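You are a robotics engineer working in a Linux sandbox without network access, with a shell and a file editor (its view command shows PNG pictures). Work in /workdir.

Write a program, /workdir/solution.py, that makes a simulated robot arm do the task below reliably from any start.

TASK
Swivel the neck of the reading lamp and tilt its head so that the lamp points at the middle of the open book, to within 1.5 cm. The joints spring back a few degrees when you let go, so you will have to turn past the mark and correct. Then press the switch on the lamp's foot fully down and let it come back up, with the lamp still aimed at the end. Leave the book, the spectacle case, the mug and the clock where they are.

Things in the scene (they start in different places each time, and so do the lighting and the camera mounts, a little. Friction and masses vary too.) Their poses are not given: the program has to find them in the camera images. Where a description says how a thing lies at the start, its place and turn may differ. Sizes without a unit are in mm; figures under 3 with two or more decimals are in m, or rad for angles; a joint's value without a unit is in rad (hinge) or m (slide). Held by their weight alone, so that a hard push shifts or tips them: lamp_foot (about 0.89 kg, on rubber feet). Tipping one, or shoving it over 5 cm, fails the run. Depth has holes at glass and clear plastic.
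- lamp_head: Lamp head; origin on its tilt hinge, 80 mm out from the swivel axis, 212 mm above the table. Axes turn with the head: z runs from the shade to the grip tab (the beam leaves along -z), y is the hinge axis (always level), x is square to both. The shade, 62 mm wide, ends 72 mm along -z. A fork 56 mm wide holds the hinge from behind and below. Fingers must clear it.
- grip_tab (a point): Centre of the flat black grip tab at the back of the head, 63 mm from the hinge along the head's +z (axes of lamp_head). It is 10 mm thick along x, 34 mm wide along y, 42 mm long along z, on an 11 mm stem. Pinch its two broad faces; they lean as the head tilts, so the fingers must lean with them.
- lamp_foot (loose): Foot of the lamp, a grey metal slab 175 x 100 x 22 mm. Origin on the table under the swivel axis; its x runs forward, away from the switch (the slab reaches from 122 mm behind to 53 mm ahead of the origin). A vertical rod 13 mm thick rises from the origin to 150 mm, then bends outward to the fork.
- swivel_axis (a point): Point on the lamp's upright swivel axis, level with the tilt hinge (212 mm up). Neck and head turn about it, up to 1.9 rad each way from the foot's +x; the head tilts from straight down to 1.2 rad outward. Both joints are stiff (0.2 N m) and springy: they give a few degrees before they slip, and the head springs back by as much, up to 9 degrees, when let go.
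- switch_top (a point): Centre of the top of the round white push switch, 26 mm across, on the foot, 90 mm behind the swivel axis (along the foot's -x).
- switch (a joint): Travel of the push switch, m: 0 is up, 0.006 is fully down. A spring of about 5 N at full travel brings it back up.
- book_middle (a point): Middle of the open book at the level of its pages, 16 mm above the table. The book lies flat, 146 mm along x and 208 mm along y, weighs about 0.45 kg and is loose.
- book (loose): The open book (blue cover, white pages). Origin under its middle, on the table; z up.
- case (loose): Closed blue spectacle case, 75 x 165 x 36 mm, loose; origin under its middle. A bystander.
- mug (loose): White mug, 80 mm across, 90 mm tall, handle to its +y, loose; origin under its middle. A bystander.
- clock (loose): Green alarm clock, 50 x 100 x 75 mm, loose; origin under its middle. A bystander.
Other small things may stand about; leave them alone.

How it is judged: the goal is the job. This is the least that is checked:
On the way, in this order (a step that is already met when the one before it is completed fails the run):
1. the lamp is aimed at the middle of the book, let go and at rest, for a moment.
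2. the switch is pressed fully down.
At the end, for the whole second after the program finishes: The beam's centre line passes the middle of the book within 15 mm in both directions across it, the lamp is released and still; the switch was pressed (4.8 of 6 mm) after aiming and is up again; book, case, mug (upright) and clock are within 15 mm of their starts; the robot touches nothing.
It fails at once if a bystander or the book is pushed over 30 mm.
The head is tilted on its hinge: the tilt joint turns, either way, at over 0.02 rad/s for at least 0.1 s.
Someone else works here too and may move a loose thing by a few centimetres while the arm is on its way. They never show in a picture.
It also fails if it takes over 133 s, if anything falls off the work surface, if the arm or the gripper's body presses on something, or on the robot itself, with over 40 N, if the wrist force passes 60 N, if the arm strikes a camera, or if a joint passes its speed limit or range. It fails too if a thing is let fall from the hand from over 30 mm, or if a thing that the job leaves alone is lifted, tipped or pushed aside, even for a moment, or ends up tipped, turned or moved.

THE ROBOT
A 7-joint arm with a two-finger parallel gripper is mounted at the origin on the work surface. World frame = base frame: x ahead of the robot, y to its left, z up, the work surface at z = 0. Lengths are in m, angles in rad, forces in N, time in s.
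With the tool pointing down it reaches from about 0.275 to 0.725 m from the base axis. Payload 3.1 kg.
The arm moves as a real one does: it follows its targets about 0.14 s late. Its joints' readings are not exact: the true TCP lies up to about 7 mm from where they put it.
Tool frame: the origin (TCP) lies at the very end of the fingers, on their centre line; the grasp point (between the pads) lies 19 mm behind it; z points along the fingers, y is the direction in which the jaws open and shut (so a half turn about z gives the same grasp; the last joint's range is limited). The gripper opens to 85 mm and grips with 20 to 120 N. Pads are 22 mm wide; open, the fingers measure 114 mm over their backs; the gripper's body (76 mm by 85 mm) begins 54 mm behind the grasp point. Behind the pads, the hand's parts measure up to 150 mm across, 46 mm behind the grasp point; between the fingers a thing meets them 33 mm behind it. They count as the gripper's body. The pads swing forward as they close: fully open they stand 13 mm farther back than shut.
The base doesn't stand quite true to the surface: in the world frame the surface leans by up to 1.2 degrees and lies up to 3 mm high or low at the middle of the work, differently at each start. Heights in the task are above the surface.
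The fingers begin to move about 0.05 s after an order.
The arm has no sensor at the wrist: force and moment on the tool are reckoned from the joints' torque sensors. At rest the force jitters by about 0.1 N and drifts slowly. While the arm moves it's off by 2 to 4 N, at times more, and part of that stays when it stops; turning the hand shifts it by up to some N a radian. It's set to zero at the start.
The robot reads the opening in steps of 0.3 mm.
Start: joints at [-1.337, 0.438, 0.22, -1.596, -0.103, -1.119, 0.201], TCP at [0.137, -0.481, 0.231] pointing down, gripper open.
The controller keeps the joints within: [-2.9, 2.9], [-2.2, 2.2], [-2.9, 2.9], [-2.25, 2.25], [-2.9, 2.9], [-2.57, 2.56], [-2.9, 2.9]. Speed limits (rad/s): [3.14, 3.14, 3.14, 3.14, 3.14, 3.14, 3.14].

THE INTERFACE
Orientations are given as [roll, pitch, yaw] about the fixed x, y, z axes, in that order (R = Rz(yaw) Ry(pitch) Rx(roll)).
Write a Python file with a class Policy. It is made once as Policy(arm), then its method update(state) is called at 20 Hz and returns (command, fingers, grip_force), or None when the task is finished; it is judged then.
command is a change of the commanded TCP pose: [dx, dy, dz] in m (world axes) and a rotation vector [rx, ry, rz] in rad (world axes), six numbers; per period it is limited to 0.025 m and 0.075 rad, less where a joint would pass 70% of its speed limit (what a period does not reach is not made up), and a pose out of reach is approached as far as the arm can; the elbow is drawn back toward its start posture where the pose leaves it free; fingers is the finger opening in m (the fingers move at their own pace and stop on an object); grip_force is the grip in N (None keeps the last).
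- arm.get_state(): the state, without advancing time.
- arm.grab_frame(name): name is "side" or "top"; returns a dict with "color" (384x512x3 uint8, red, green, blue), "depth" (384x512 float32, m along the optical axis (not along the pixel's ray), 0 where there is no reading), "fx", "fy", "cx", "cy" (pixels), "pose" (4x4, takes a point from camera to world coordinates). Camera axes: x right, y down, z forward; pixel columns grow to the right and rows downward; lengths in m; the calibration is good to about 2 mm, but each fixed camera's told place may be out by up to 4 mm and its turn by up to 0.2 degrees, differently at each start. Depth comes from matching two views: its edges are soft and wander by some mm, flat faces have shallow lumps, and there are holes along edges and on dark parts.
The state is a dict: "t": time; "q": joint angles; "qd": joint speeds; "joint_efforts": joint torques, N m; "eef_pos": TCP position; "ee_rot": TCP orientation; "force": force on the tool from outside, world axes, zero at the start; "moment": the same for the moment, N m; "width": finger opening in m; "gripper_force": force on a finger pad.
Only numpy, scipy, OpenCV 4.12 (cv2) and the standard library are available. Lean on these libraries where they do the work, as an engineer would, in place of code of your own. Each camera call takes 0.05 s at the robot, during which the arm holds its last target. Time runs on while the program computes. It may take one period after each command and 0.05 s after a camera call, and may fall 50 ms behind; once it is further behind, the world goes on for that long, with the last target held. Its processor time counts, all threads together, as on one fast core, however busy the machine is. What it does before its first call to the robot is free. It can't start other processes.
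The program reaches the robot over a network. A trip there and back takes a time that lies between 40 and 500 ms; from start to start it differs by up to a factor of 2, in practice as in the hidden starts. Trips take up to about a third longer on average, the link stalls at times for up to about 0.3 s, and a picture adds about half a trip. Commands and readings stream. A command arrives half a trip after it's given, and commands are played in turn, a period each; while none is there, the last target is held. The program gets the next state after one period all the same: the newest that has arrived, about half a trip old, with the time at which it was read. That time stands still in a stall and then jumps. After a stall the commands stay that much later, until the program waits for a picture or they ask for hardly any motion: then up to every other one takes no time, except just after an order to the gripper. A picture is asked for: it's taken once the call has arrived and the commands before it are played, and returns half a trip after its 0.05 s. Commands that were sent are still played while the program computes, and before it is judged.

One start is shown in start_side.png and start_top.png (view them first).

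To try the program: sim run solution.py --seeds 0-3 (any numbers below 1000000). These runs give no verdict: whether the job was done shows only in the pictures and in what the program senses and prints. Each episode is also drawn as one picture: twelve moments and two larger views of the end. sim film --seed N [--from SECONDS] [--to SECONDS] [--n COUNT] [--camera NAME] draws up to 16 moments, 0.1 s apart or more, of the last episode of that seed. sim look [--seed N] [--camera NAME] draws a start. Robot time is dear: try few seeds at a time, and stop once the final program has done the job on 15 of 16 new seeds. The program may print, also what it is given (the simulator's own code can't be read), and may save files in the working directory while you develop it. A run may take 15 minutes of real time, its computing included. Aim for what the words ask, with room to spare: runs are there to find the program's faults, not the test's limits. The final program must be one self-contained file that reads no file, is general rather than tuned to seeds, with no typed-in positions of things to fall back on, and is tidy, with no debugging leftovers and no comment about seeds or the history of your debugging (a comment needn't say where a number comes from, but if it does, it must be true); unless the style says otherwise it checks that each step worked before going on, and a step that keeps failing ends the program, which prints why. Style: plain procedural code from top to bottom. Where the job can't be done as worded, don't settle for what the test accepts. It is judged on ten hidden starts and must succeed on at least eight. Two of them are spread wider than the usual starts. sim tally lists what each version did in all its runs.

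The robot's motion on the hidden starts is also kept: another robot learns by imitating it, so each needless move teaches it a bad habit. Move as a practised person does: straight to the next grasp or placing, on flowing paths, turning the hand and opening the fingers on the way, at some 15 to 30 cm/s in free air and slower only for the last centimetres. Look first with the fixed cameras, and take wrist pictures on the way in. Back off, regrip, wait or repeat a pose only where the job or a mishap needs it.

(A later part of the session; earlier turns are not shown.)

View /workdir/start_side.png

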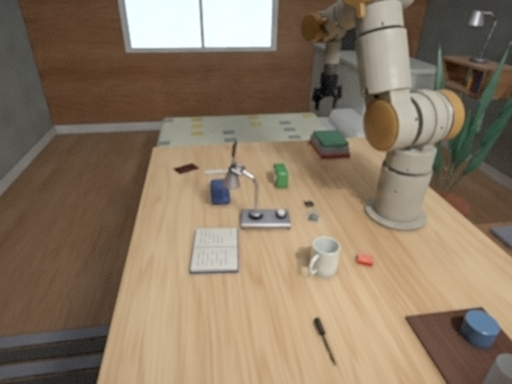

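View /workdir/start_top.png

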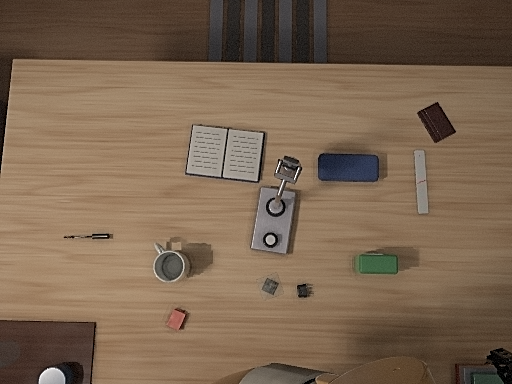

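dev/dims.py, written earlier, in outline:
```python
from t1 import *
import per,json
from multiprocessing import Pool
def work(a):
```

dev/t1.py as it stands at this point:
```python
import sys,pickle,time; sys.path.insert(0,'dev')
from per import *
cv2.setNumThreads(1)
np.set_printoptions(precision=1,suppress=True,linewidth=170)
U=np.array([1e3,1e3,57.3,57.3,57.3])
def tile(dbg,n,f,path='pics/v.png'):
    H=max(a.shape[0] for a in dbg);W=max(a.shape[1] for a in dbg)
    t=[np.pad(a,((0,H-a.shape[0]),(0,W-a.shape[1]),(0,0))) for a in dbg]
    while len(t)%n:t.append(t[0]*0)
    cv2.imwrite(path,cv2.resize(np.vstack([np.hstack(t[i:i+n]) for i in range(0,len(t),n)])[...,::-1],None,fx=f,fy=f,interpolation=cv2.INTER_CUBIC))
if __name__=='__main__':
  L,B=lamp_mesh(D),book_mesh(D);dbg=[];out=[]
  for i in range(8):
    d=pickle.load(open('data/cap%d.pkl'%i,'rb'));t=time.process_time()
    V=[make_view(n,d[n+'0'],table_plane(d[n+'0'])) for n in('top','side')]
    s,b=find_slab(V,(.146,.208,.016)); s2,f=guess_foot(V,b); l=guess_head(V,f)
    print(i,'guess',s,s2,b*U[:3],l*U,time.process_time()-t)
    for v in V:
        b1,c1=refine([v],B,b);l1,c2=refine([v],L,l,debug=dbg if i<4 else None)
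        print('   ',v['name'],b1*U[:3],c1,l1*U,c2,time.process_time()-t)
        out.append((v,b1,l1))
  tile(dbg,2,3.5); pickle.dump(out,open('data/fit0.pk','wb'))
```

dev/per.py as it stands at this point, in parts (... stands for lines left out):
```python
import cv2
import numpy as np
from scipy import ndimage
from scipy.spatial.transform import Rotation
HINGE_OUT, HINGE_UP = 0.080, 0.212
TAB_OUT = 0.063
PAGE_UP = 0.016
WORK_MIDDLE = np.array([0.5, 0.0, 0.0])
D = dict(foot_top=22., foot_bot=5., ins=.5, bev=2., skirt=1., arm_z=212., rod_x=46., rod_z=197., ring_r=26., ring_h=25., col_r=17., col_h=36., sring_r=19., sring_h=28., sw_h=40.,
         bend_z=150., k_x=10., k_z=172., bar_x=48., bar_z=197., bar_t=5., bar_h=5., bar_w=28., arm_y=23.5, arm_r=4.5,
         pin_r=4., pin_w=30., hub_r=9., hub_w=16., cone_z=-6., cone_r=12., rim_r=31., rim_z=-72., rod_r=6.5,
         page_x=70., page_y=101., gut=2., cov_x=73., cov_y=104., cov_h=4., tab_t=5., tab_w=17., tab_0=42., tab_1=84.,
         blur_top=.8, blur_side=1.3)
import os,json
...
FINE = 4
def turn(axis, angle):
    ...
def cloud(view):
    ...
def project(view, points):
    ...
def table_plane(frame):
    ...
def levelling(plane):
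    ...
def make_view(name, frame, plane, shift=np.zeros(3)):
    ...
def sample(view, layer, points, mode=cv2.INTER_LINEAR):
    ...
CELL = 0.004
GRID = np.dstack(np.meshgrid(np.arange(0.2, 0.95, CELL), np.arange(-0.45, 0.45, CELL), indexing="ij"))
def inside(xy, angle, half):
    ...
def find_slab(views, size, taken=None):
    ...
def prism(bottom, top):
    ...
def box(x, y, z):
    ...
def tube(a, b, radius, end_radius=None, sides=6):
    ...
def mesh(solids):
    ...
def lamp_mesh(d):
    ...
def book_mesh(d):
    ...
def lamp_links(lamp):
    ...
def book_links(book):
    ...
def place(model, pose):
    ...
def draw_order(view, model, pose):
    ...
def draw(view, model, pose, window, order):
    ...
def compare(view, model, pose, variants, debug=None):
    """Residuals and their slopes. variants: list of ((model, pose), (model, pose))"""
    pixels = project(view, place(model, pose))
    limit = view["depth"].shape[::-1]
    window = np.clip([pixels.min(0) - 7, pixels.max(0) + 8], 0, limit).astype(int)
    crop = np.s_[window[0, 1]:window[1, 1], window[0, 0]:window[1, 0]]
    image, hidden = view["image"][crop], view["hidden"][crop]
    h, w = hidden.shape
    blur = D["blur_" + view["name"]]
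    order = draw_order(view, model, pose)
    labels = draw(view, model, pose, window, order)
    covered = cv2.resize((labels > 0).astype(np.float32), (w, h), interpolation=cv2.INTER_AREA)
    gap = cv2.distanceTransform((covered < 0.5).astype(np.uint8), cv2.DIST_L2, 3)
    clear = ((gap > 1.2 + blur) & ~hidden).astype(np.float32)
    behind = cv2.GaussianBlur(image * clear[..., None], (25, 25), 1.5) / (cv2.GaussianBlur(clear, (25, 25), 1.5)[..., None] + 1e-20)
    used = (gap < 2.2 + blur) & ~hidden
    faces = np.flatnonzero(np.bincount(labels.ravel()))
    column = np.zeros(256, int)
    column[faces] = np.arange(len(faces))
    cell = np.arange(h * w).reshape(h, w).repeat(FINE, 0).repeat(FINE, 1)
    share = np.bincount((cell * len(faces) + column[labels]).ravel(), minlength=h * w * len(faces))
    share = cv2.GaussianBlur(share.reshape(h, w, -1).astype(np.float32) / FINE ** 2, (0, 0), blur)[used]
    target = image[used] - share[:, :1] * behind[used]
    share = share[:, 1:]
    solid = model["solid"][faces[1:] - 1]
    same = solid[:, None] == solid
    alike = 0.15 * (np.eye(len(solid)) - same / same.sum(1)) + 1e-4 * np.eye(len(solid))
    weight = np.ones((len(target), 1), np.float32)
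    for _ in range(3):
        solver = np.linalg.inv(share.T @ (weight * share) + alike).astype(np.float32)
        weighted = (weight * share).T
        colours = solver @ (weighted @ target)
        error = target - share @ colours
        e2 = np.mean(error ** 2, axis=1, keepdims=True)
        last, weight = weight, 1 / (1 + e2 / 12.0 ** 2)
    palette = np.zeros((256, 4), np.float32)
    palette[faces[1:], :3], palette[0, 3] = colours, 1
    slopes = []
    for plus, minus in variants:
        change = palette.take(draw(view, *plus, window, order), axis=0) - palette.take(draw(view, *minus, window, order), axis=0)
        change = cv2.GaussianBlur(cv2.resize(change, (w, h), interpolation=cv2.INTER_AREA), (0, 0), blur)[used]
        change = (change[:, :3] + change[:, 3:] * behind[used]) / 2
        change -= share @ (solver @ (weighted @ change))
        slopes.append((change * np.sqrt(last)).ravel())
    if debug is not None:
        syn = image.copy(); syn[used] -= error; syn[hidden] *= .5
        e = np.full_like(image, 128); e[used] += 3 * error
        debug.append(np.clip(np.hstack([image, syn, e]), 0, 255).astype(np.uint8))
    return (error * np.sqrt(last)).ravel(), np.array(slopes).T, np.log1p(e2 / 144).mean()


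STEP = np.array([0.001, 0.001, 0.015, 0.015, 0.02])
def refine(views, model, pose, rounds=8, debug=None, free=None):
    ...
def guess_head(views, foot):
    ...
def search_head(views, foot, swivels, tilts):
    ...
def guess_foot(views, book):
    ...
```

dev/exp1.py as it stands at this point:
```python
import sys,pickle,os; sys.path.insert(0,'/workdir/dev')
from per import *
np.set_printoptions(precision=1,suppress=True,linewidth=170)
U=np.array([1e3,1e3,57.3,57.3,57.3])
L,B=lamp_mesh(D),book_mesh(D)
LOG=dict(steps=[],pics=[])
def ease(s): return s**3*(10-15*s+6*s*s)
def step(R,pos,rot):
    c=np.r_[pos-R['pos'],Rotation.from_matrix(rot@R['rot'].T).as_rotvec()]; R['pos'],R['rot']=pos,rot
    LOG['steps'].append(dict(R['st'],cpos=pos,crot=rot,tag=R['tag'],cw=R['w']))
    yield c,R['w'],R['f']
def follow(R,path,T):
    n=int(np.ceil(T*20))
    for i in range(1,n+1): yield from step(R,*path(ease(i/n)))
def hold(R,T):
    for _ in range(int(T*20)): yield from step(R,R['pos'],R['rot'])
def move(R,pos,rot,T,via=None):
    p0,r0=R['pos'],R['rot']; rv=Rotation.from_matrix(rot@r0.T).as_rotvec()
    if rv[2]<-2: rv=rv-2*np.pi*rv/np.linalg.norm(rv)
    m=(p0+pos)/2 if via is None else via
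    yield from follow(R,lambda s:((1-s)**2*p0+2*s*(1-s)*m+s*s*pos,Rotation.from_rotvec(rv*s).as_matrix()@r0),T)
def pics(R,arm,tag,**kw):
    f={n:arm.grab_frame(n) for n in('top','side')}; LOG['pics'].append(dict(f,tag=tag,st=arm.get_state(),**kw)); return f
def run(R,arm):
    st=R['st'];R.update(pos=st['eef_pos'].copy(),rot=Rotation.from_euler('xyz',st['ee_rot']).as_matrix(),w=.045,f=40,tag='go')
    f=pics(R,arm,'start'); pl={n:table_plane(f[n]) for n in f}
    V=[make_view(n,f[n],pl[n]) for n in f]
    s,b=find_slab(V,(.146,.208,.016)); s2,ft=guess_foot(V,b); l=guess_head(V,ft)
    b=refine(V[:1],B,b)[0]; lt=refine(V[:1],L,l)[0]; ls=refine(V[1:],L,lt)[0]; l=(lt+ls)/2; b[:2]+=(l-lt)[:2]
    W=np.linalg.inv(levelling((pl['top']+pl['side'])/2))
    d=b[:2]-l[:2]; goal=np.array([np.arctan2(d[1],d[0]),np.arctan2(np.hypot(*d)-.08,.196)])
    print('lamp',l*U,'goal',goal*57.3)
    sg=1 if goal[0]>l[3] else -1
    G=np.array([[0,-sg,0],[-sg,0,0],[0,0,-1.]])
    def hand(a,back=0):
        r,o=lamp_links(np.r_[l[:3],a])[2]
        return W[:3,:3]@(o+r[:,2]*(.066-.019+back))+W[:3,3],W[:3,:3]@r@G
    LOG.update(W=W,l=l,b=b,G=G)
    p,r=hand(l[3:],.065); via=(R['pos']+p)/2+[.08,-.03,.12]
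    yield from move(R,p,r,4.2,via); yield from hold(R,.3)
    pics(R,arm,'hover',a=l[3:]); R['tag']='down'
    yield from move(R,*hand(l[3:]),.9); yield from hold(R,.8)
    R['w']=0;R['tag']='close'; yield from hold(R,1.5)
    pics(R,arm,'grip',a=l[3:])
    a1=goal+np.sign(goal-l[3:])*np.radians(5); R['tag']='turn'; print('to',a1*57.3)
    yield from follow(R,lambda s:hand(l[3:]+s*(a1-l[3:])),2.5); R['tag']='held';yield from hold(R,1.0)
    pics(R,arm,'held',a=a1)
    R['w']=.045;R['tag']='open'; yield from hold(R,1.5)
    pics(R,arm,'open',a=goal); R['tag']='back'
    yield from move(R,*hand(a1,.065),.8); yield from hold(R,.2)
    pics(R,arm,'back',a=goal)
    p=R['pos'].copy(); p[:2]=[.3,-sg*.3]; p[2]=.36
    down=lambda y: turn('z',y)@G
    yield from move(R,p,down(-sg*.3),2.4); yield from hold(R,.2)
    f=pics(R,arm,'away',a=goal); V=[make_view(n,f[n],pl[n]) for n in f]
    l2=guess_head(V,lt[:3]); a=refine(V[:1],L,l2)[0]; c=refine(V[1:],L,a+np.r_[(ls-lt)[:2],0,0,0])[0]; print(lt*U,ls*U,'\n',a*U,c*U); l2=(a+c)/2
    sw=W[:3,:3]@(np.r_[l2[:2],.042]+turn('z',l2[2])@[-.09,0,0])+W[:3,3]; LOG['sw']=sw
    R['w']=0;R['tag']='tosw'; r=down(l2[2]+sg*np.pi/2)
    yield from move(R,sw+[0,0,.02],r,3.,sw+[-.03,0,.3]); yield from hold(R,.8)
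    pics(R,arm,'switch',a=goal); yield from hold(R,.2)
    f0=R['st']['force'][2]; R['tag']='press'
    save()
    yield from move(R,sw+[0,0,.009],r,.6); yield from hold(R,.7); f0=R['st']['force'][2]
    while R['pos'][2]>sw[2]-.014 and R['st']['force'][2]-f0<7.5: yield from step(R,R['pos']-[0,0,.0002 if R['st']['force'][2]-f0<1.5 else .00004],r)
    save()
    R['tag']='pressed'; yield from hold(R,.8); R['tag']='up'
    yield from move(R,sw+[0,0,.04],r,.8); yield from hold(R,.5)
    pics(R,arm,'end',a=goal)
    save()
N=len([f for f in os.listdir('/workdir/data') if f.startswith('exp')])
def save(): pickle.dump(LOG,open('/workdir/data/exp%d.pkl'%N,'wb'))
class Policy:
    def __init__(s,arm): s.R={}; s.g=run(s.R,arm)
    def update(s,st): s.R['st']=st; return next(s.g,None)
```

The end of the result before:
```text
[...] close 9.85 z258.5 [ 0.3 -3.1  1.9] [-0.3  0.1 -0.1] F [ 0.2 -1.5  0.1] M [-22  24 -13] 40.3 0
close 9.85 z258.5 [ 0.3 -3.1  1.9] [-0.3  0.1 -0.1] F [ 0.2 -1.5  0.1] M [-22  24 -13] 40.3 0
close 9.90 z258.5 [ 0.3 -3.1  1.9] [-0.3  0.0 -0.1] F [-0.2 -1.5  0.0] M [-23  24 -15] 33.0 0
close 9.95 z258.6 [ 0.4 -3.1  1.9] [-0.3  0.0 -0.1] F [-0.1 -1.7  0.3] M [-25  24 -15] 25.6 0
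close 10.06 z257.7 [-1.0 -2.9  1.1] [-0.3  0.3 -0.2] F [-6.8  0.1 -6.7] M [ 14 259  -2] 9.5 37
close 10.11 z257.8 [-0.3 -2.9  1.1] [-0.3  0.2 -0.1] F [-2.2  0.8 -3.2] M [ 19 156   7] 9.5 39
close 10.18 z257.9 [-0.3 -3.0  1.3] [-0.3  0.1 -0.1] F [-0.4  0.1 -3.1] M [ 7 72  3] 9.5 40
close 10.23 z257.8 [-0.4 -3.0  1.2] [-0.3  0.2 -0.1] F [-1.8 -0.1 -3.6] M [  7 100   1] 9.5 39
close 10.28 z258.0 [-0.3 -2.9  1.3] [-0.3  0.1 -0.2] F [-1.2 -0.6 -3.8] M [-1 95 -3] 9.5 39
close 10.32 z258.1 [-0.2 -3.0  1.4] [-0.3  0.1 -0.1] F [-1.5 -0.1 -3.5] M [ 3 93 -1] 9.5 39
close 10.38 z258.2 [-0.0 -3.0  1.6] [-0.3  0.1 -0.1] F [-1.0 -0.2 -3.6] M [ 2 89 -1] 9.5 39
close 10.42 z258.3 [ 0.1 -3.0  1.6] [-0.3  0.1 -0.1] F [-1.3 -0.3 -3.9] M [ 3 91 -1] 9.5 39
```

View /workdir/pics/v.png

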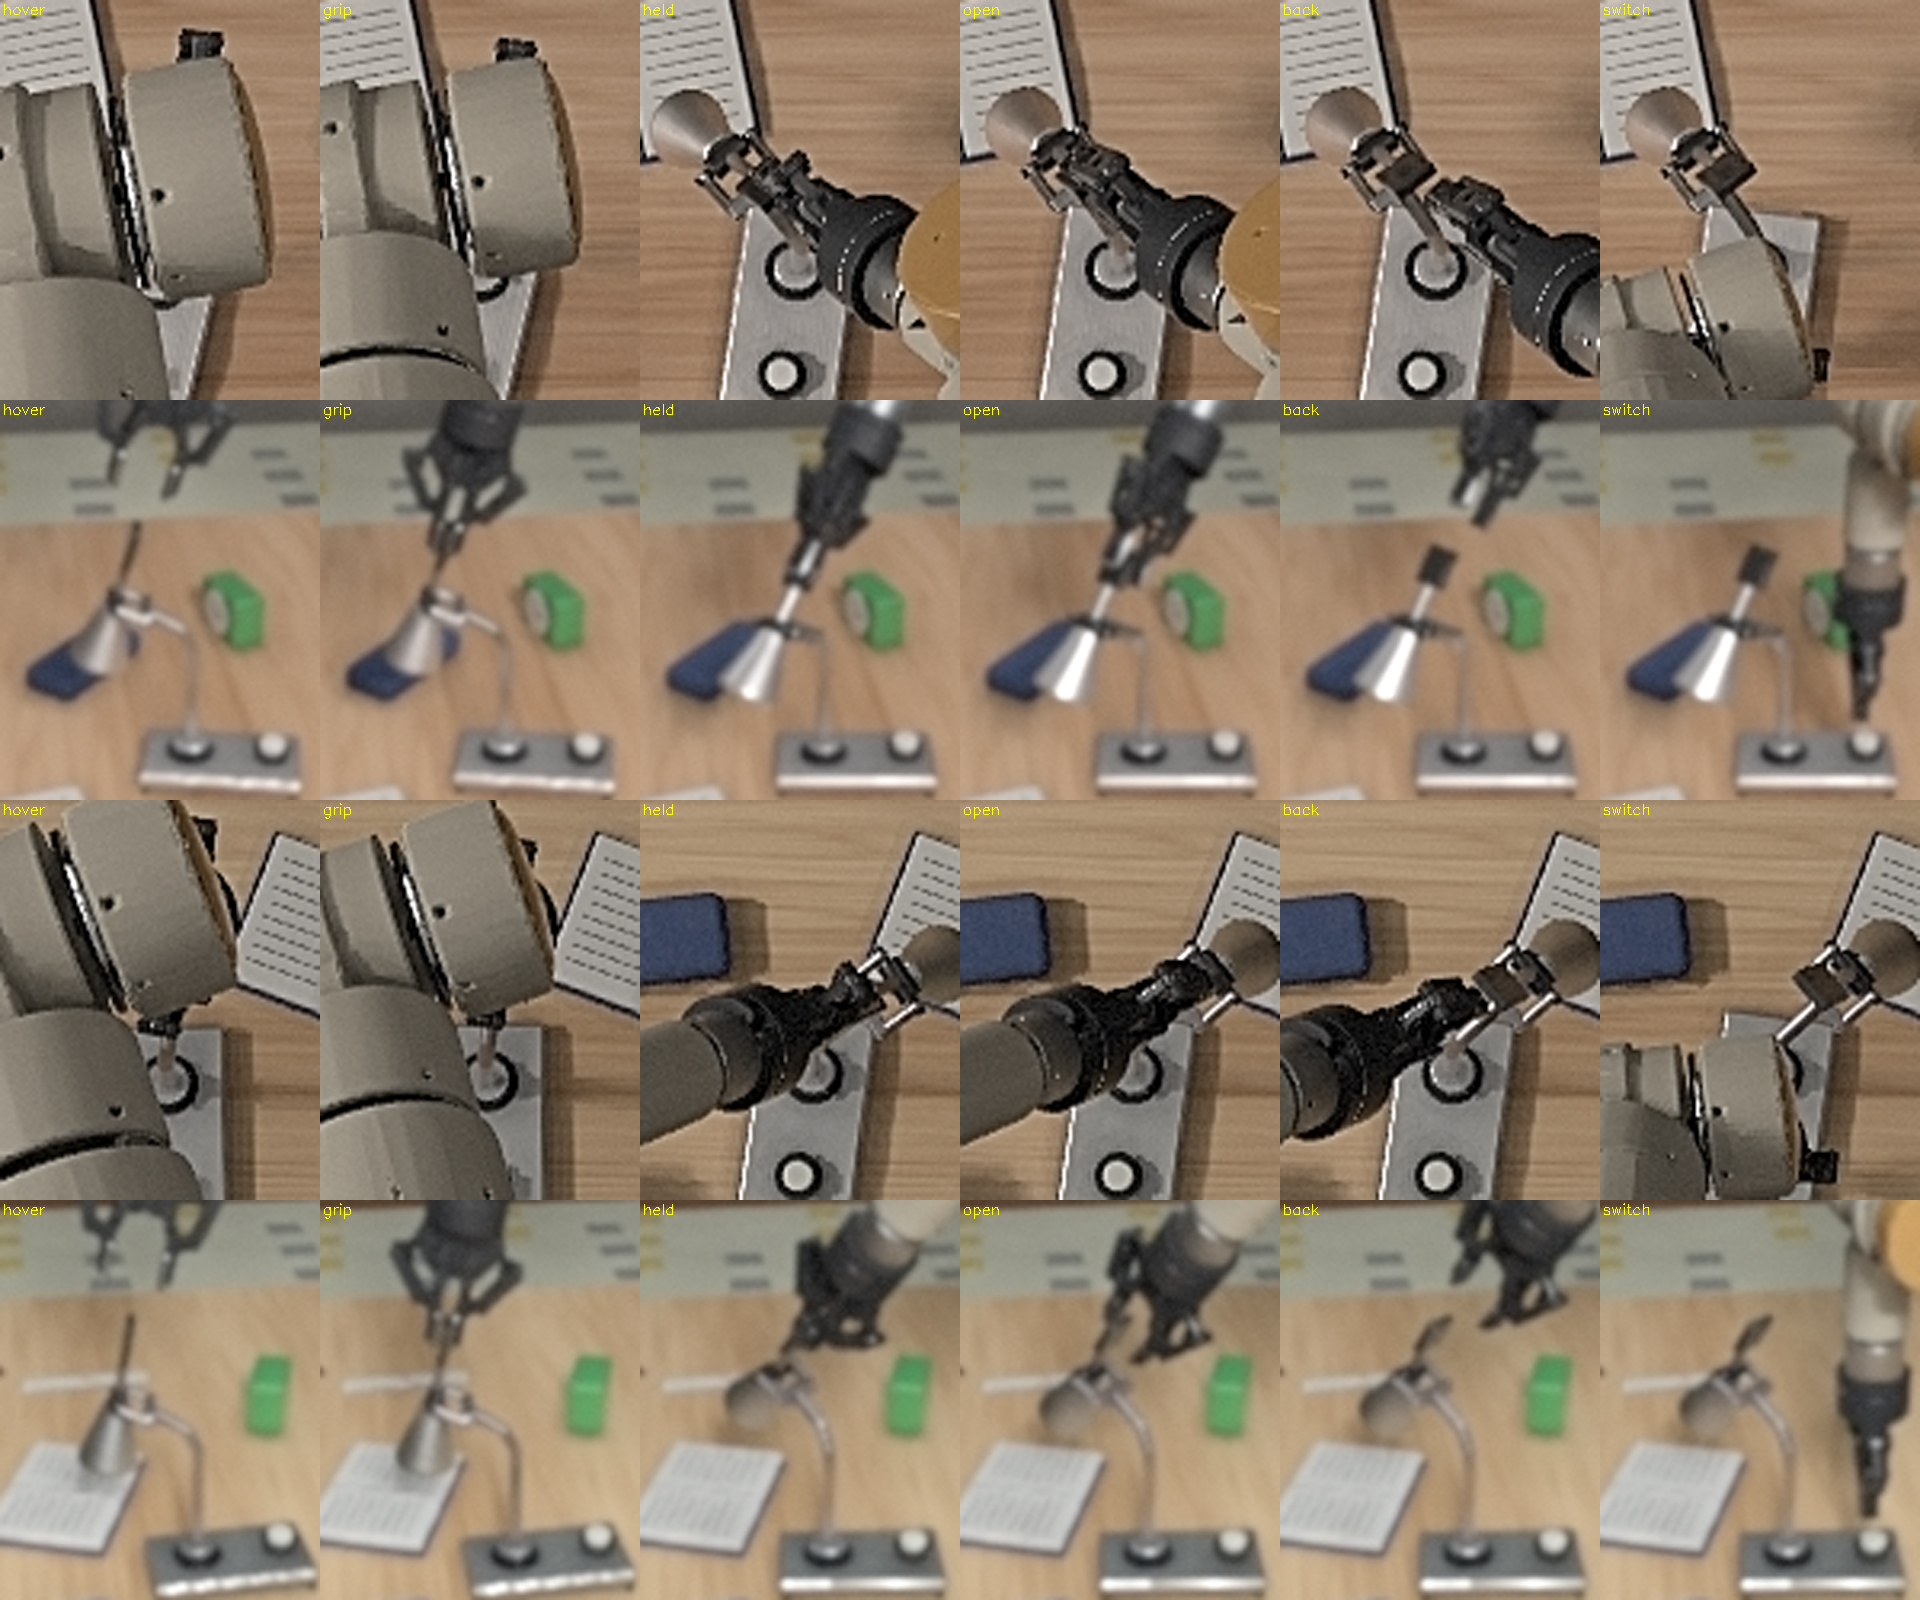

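```bash
cd /workdir; sim tally; cat >> dev/per.py <<'E'


HD = dict(p_t=7., p_top=-40., f_y=48., f_z=-56., o_y=60., o_z=-92., l_r=5., i_r=5., i_y=14., b_z=-78., b_r=37., f_r=6., f_z0=-40., i_z=-48.)
for k in HD: D.setdefault(k, HD[k])


def hand_mesh(d, rot, opening=45):
    g = type("g", (), d)
    solids = [(0, tube((0, 0, -150), (0, 0, g.b_z), g.b_r, sides=8))]
    h = opening / 2
    for s in (-1, 1):
        solids += [(0, box((-11, 11), sorted((s * h, s * (h + g.p_t))), (g.p_top, -3))),
                   (0, tube((0, s * (h + 6), g.f_z0), (0, s * g.f_y, g.f_z), g.f_r)),
                   (0, tube((0, s * g.f_y, g.f_z), (0, s * g.o_y, g.o_z), g.l_r)),
                   (0, tube((0, s * g.o_y, g.o_z), (0, s * 30, -100), g.l_r)),
                   (0, tube((0, s * (h + 6), g.i_z), (0, s * g.i_y, -90), g.i_r))]
    return mesh(solids) | {"links": lambda p: [(rot, p)], "stacked": 0}


def hide_arm(view, pos, rot, opening):
    m = hand_mesh(D, rot, opening)
    px = project(view, place(m, pos))
    mask = (view["height"] > 0.32).astype(np.uint8)
    owner = np.repeat(m["solid"], np.diff(m["start"]))
    for i in np.unique(owner):
        cv2.fillConvexPoly(mask, cv2.convexHull(np.rint(px[owner == i]).astype(np.int32)), 1)
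    view["hidden"] = cv2.dilate(mask, cv2.getStructuringElement(cv2.MORPH_ELLIPSE, (9, 9))) > 0
E
cat > dev/t2.py <<'E'
from dims import *
import glob
def load(fn):
    G=pickle.load(open(fn,'rb')); P={p['tag']:p for p in G['pics']}
    pl={n:table_plane(P['start'][n]) for n in('top','side')}; Lv=levelling((pl['top']+pl['side'])/2); out={}
    for t,p in P.items():
        V=[make_view(n,p[n],pl[n]) for n in pl]; st=p['st']
        pos=Lv[:3,:3]@st['eef_pos']+Lv[:3,3]; rot=Lv[:3,:3]@Rotation.from_euler('xyz',st['ee_rot']).as_matrix()
        for v in V: hide_arm(v,pos,rot,st['width']*1e3); v['hand']=(pos,rot)
        out[t]=V
    return G,out
if __name__=='__main__':
    E=[load(f) for f in sorted(glob.glob('data/exp*.pkl'))]
    if len(sys.argv)>1:
        D.update(blur_top=.7,blur_side=1.2)
        o=pickle.load(open('data/fit0.pk','rb'))
        sc=[dict(views=[a[0],b[0]],pose=a[2],shift=b[2][:2]-a[2][:2]) for a,b in zip(o[::2],o[1::2])]
        L=lamp_mesh(D)
        for G,S in E:
            l=refine(S['away'][:1],L,guess_head(S['away'],G['l'][:3]))[0]; l2=refine(S['away'][1:],L,l)[0]
            for t in('away','back','switch'): sc.append(dict(views=S[t],pose=l,shift=(l2-l)[:2]))
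        run(sc,[k for k in LK if k not in HD and k!='arm_z']+['foot_top'],'lamp',20)
    L=lamp_mesh(D);dbg=[]
    for G,S in E:
        a=refine(S['start'][:1],L,G['l'])[0]; b=refine(S['start'][1:],L,G['l'])[0]; print(a*U,b*U)
        for V in S.values(): V[1]['pose'][:2,3]+=(a-b)[:2]
        l=refine(S['away'],L,guess_head(S['away'],a[:3]))[0]
        for t in('away','back','open','switch','end'):
            l0=l+[.002,-.002,.02,.04,-.04]
            print(t,*[refine(V,L,l0,12,debug=dbg if t=='open' and len(V)==2 else None)[0]*U for V in(S[t],S[t][:1],S[t][1:])])
        v=S['hover'][1]; v['hidden'][:]=False; H=hand_mesh(D,v['hand'][1]); compare(v,H,v['hand'][0],[],dbg); dbg.append(dbg[-1]*0)
    tile(dbg,2,3.5)
E
export OMP_NUM_THREADS=1 OPENBLAS_NUM_THREADS=1; python3 dev/t2.py fit | tail -16
```

View /workdir/pics/v.png

```text
version 1, dev/cap.py: 1 runs, on seeds 0; peak wrist force 0 N, highest fall 0 mm, largest shift of a thing to be left alone 0 mm
version 2, dev/cap.py: 7 runs, on seeds 1-7; peak wrist force 0 N, highest fall 0 mm, largest shift of a thing to be left alone 0 mm
version 3, dev/exp1.py: 1 runs, on seeds 0; peak wrist force 60 N, highest fall 0 mm, largest shift of a thing to be left alone 0 mm
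version 4, dev/exp1.py: 2 runs, on seeds 0,3; peak wrist force 15 N, highest fall 0 mm, largest shift of a thing to be left alone 0 mm
The program as it stands hasn't run.
17 [357.6 178.9]
18 [357.6 182.3]
19 [357.1 179.4]
{'foot_bot': 12.07, 'ins': 2.67, 'bev': 2.77, 'skirt': 4.32, 'rod_x': 46.81, 'rod_z': 192.9, 'ring_r': 26.58, 'ring_h': 25.59, 'col_r': 18.83, 'col_h': 30.39, 'sring_r': 20.66, 'sring_h': 31.93, 'sw_h': 41.07, 'bend_z': 145.75, 'k_x': 10.81, 'k_z': 172.37, 'bar_x': 50.11, 'bar_z': 196.9, 'bar_t': 5.93, 'bar_h': 5.03, 'bar_w': 25.73, 'arm_y': 23.0, 'arm_r': 4.25, 'pin_r': 2.88, 'pin_w': 30.57, 'hub_r': 8.74, 'hub_w': 15.82, 'cone_z': -8.93, 'cone_r': 12.38, 'rim_r': 30.55, 'rim_z': -71.68, 'rod_r': 6.06, 'tab_t': 3.58, 'tab_w': 16.32, 'tab_0': 43.06, 'tab_1': 82.09, 'foot_top': 21.42}
[514.  -25.1 -13.9  -6.5  16.1] [508.  -28.3 -13.7  -5.6  15.6]
away [522.  -22.8  -8.5  37.8  35.3] [522.2 -22.9  -8.4  37.9  35.2] [521.6 -22.6  -8.   39.1  35.9]
back [521.8 -22.6  -8.5  37.7  35.4] [522.  -22.6  -8.4  37.7  35.3] [521.4 -22.5  -8.7  38.7  35.3]
open [521.7 -22.5  -8.5  37.7  35.2] [522.  -22.4  -8.3  37.6  34.8] [521.5 -23.9  -8.2  38.7  34.2]
switch [522.3 -23.3  -8.3  38.2  35.2] [522.5 -23.2  -8.4  38.1  35.3] [521.3 -22.1  -8.4  38.   34.8]
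end [522.4 -23.3  -8.3  38.2  35.2] [522.6 -23.2  -8.5  38.2  35.2] [521.5 -22.8  -8.6  38.7  35.4]
[518.8  37.    2.4  -8.5  10.2] [517.   39.3   2.   -9.1   9.7]
away [528.3  32.6  -6.6 -49.4  31.6] [528.3  32.6  -6.5 -49.5  31.4] [528.4  32.2  -7.4 -49.1  31.8]
back [528.3  32.4  -6.7 -49.3  31.4] [528.3  32.4  -6.6 -49.3  31.2] [528.2  31.7  -7.6 -49.4  32.6]
open [528.4  32.6  -6.6 -49.2  31.2] [528.4  32.7  -6.5 -49.2  31.3] [528.3  31.8  -7.5 -49.3  31.8]
switch [527.7  31.7  -6.9 -48.8  31.3] [527.5  31.6  -6.3 -48.7  31.2] [528.5  32.3  -7.5 -49.4  32.1]
end [527.8  31.5  -6.9 -48.8  31. ] [527.4  31.5  -6.2 -48.6  31.1] [528.3  32.   -7.5 -49.1  32.3]
```

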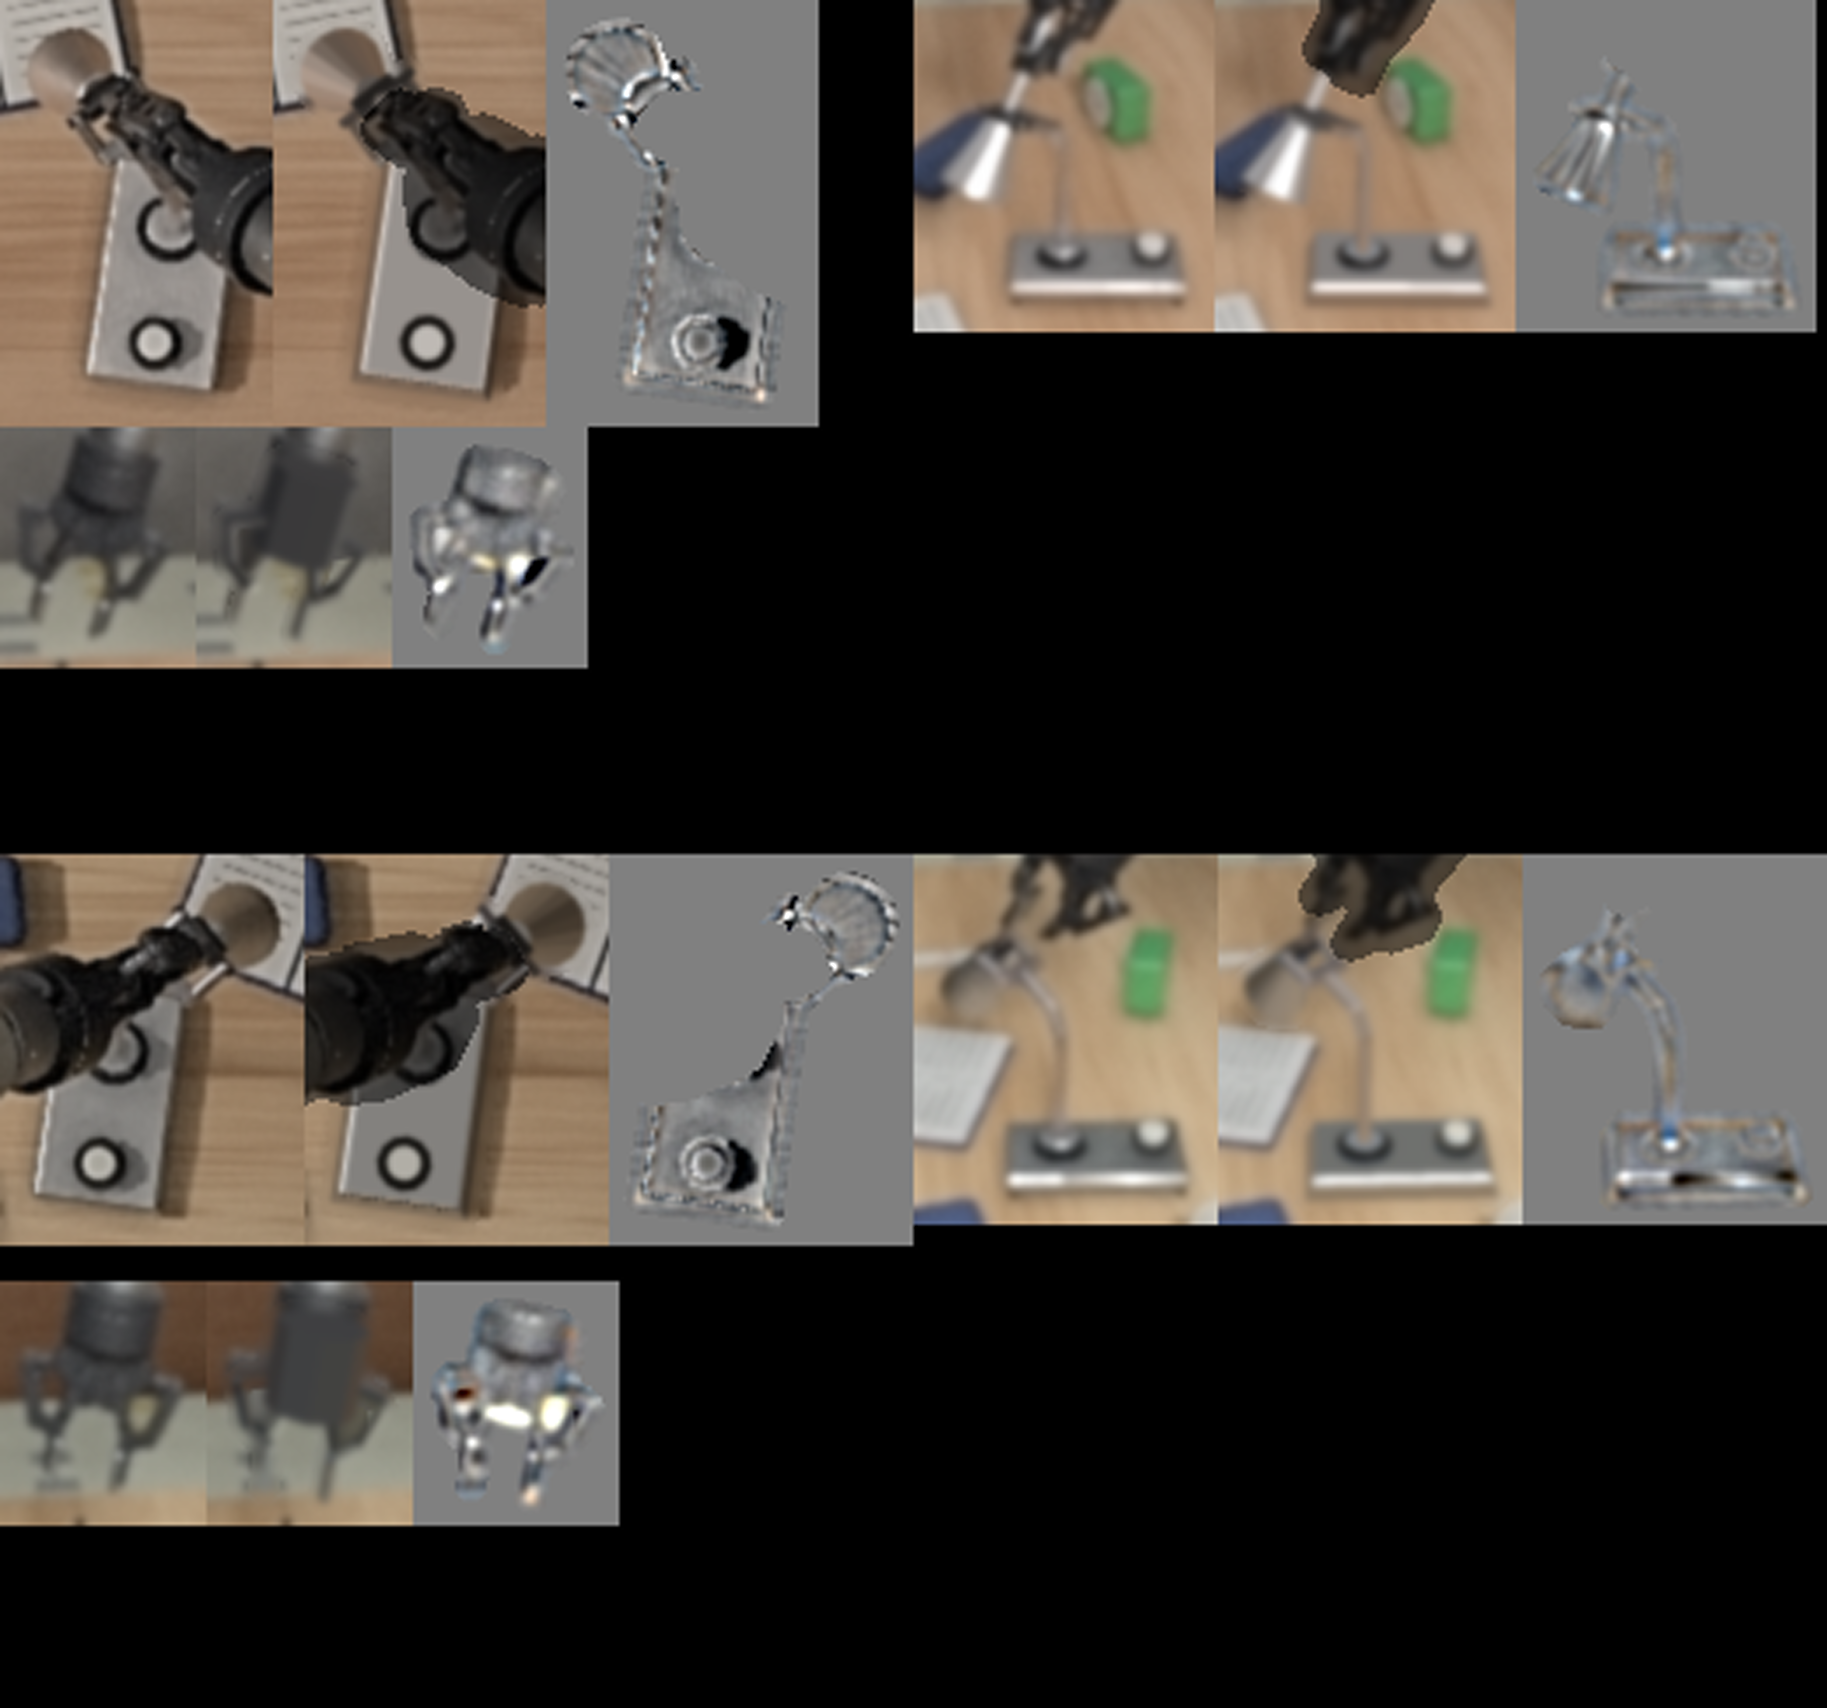

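```bash
cd /workdir; python3 - <<'E'
s=open('dev/per.py').read()
s=s.replace("    used = (gap < 2.2","    if 'backdrop' in view: behind = view['backdrop'][crop]\n    used = (gap < 2.2")
s=s.replace("solids = [(0, tube((0, 0, -150), (0, 0, g.b_z), g.b_r, sides=8))]","solids = [(0, tube((0, 0, -150), (0, 0, -115), g.b_r, sides=8)), (0, box((-g.c_x, g.c_x), (-g.c_y, g.c_y), (-115, g.b_z)))]").replace("i_z=-48.)","i_z=-48., c_x=18., c_y=32.)")
open('dev/per.py','w').write(s)
E
cat > dev/t3.py <<'E'
from t2 import *
E=[load(f) for f in sorted(glob.glob('data/exp*.pkl'))]; L=lamp_mesh(D); sc=[]
for G,S in E:
    a=refine(S['start'][:1],L,G['l'])[0]; b=refine(S['start'][1:],L,G['l'])[0]
    for V in S.values(): V[1]['pose'][:2,3]+=(a-b)[:2]
    print((a-b)[:2]*500)
    for t,ref,ix in(('hover','start',[1]),('back','away',[0,1])):
        V=[dict(S[t][i],backdrop=S[ref][i]['image'],hidden=np.zeros((384,512),bool)) for i in ix]
        sc.append([V,np.r_[(a-b)[:2]/2,0]])
keys=list(HD)
for it in range(25):
    N=3*len(sc)+len(keys);H=np.eye(N)*500;g=np.zeros(N);dbg=[];cs=[]
    for i,(V,off) in enumerate(sc):
        pos,rot=V[0]['hand'];p=pos+off;M=hand_mesh(D,rot)
        var=[((M,p+s),(M,p-s)) for s in np.eye(3)*.001]+[((hand_mesh({**D,k:D[k]+1},rot),p),(hand_mesh({**D,k:D[k]-1},rot),p)) for k in keys]
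        for v in V:
            e,J,c=compare(v,M,p,var,dbg);ix=np.r_[3*i:3*i+3,N-len(keys):N];cs.append(c)
            if it<5:J[:,3:]=0
            H[np.ix_(ix,ix)]+=J.T@J;g[ix]+=J.T@e
    x=np.clip(1.3*np.linalg.solve(H,g),-2,2)
    for i,s in enumerate(sc): s[1]+=x[3*i:3*i+3]*.001
    for k,d in zip(keys,x[N-len(keys):]):D[k]=float(round(D[k]+d,2))
print(cs,[s[1]*1e3 for s in sc],{k:D[k] for k in keys});tile(dbg,2,4)
E
export OMP_NUM_THREADS=1 OPENBLAS_NUM_THREADS=1; python3 dev/t3.py; python3 - <<'E'
import pickle,numpy as np
np.set_printoptions(precision=2,suppress=True,linewidth=200)
for f in(0,1):
    L=pickle.load(open('/workdir/data/exp%d.pkl'%f,'rb'));S=L['steps']
    print([ (round(s['eef_pos'][2]*1e3,1).item(),round(s['gripper_force'],2),round(s['force'][2],1).item()) for s in S if s['tag'] in('press','pressed')][40::5])
    for t in('go','turn','tosw'):
        q=np.array([s['q'] for s in S if s['tag']==t]);print(t,q.min(0),q.max(0),q[-1])
E
```

View /workdir/pics/v.png

```text
[3.  1.6]
[ 0.9 -1.2]
[np.float32(0.2660731), np.float32(1.1479809), np.float32(0.3457855), np.float32(0.29819772), np.float32(1.005854), np.float32(0.63458085)] [array([8. , 1.6, 8. ]), array([ 5.1, -4. ,  3.2]), array([ 3.7,  3.7, 14.8]), array([ 0.1,  5.2, 12. ])] {'p_t': 12.33, 'p_top': -30.88, 'f_y': 52.41, 'f_z': -47.98, 'o_y': 63.08, 'o_z': -89.84, 'l_r': 10.5, 'i_r': 12.19, 'i_y': 5.41, 'b_z': -71.86, 'b_r': 36.0, 'f_r': 8.34, 'f_z0': -33.37, 'i_z': -38.71, 'c_x': 15.02, 'c_y': 27.4}
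[(52.5, 0.0, 0.2), (51.6, 0.0, 0.6), (50.8, 0.0, 1.1), (50.0, 0.0, 0.4), (48.9, 0.0, 0.3), (47.9, 0.0, 0.1), (47.1, 0.0, 0.2), (45.8, 0.0, 1.1), (44.9, 0.0, 0.6), (44.0, 0.74, 2.5), (43.1, 1.02, 3.0), (41.9, 1.36, 3.2), (41.3, 1.53, 4.1), (41.1, 1.58, 4.1), (40.9, 1.65, 4.4), (40.7, 1.7, 4.7), (40.5, 1.76, 4.5), (40.3, 1.82, 4.5), (40.1, 1.88, 4.5), (39.9, 1.94, 4.7), (39.7, 1.99, 4.8), (39.5, 2.04, 4.6), (39.3, 2.1, 5.3), (39.1, 2.17, 4.9), (38.9, 2.23, 5.0), (38.6, 2.3, 5.4), (38.4, 2.37, 5.9), (38.3, 2.74, 6.5), (38.2, 4.28, 9.3), (38.1, 5.64, 12.1), (38.1, 6.46, 13.7)]
go [-1.34  0.18  0.22 -1.63 -0.17 -1.24  0.2 ] [-0.24  0.44  0.4  -1.6   0.   -1.03  1.86] [-0.24  0.26  0.37 -1.63 -0.17 -1.03  1.86]
turn [-0.62  0.23  0.21 -1.93 -0.17 -0.87  0.2 ] [-0.1   0.39  0.45 -1.63  0.7  -0.53  1.86] [-0.62  0.26  0.45 -1.93  0.7  -0.64  0.2 ]
tosw [-0.74  0.09  0.08 -2.08 -0.3  -1.42  0.46] [-0.07  0.57  0.35 -1.51  0.02 -0.53  1.24] [-0.07  0.57  0.21 -2.05 -0.23 -0.53  0.46]
[(49.4, 0.0, -1.4), (49.5, 0.0, -1.6), (48.4, 0.0, -1.7), (47.6, 0.0, -1.9), (46.9, 0.0, -1.4), (46.0, 0.0, -1.8), (45.1, 0.0, -1.5), (44.7, 0.0, -1.0), (43.2, 0.0, -1.0), (41.5, 0.0, 0.1), (40.7, 0.0, -0.1), (39.5, 0.0, -0.3), (38.8, 0.0, -0.5), (38.5, 0.0, -0.4), (38.2, 0.0, -0.2), (38.0, 0.65, 1.1), (37.7, 0.74, 0.9), (37.6, 0.77, 0.8), (37.3, 0.86, 1.4), (37.1, 0.92, 1.3), (36.9, 0.97, 1.3), (36.8, 1.01, 1.3), (36.6, 1.06, 1.2), (36.5, 1.1, 1.2), (36.4, 1.13, 1.5), (36.3, 1.16, 1.4), (36.2, 1.18, 1.7), (36.1, 1.21, 1.3), (36.0, 1.23, 1.6), (36.0, 1.24, 1.2), (35.5, 1.38, 1.4), (35.1, 1.49, 1.4), (34.9, 1.56, 1.4), (34.8, 1.61, 1.4), (34.5, 1.7, 1.8), (34.3, 1.76, 1.6), (34.1, 1.8, 1.6), (33.7, 1.92, 1.8), (33.6, 1.96, 2.1), (33.5, 2.0, 2.1), (33.2, 2.08, 2.2), (33.0, 2.14, 2.2), (32.8, 2.19, 2.3), (32.6, 2.26, 2.3), (32.4, 2.32, 2.6), (32.1, 2.39, 3.0), (32.0, 2.78, 3.8), (31.9, 4.66, 7.5), (31.9, 5.51, 9.2), (31.8, 7.25, 12.8)]
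go [-1.34  0.1   0.22 -1.75 -0.27 -1.2  -0.97] [-0.31  0.44  0.65 -1.6  -0.1  -1.12  0.2 ] [-0.31  0.27  0.64 -1.6  -0.27 -1.16 -0.97]
turn [-0.06  0.39 -0.24 -1.85 -0.63 -1.   -1.07] [ 0.56  0.48  0.33 -1.55 -0.23 -0.65  0.03] [ 0.56  0.48 -0.24 -1.85 -0.63 -0.65  0.03]
tosw [ 0.28  0.14 -0.16 -1.86 -0.11 -1.41 -0.91] [ 0.76  0.71  0.2  -1.56  0.16 -0.6   0.26] [ 0.28  0.69 -0.08 -1.86  0.09 -0.6   0.26]
```

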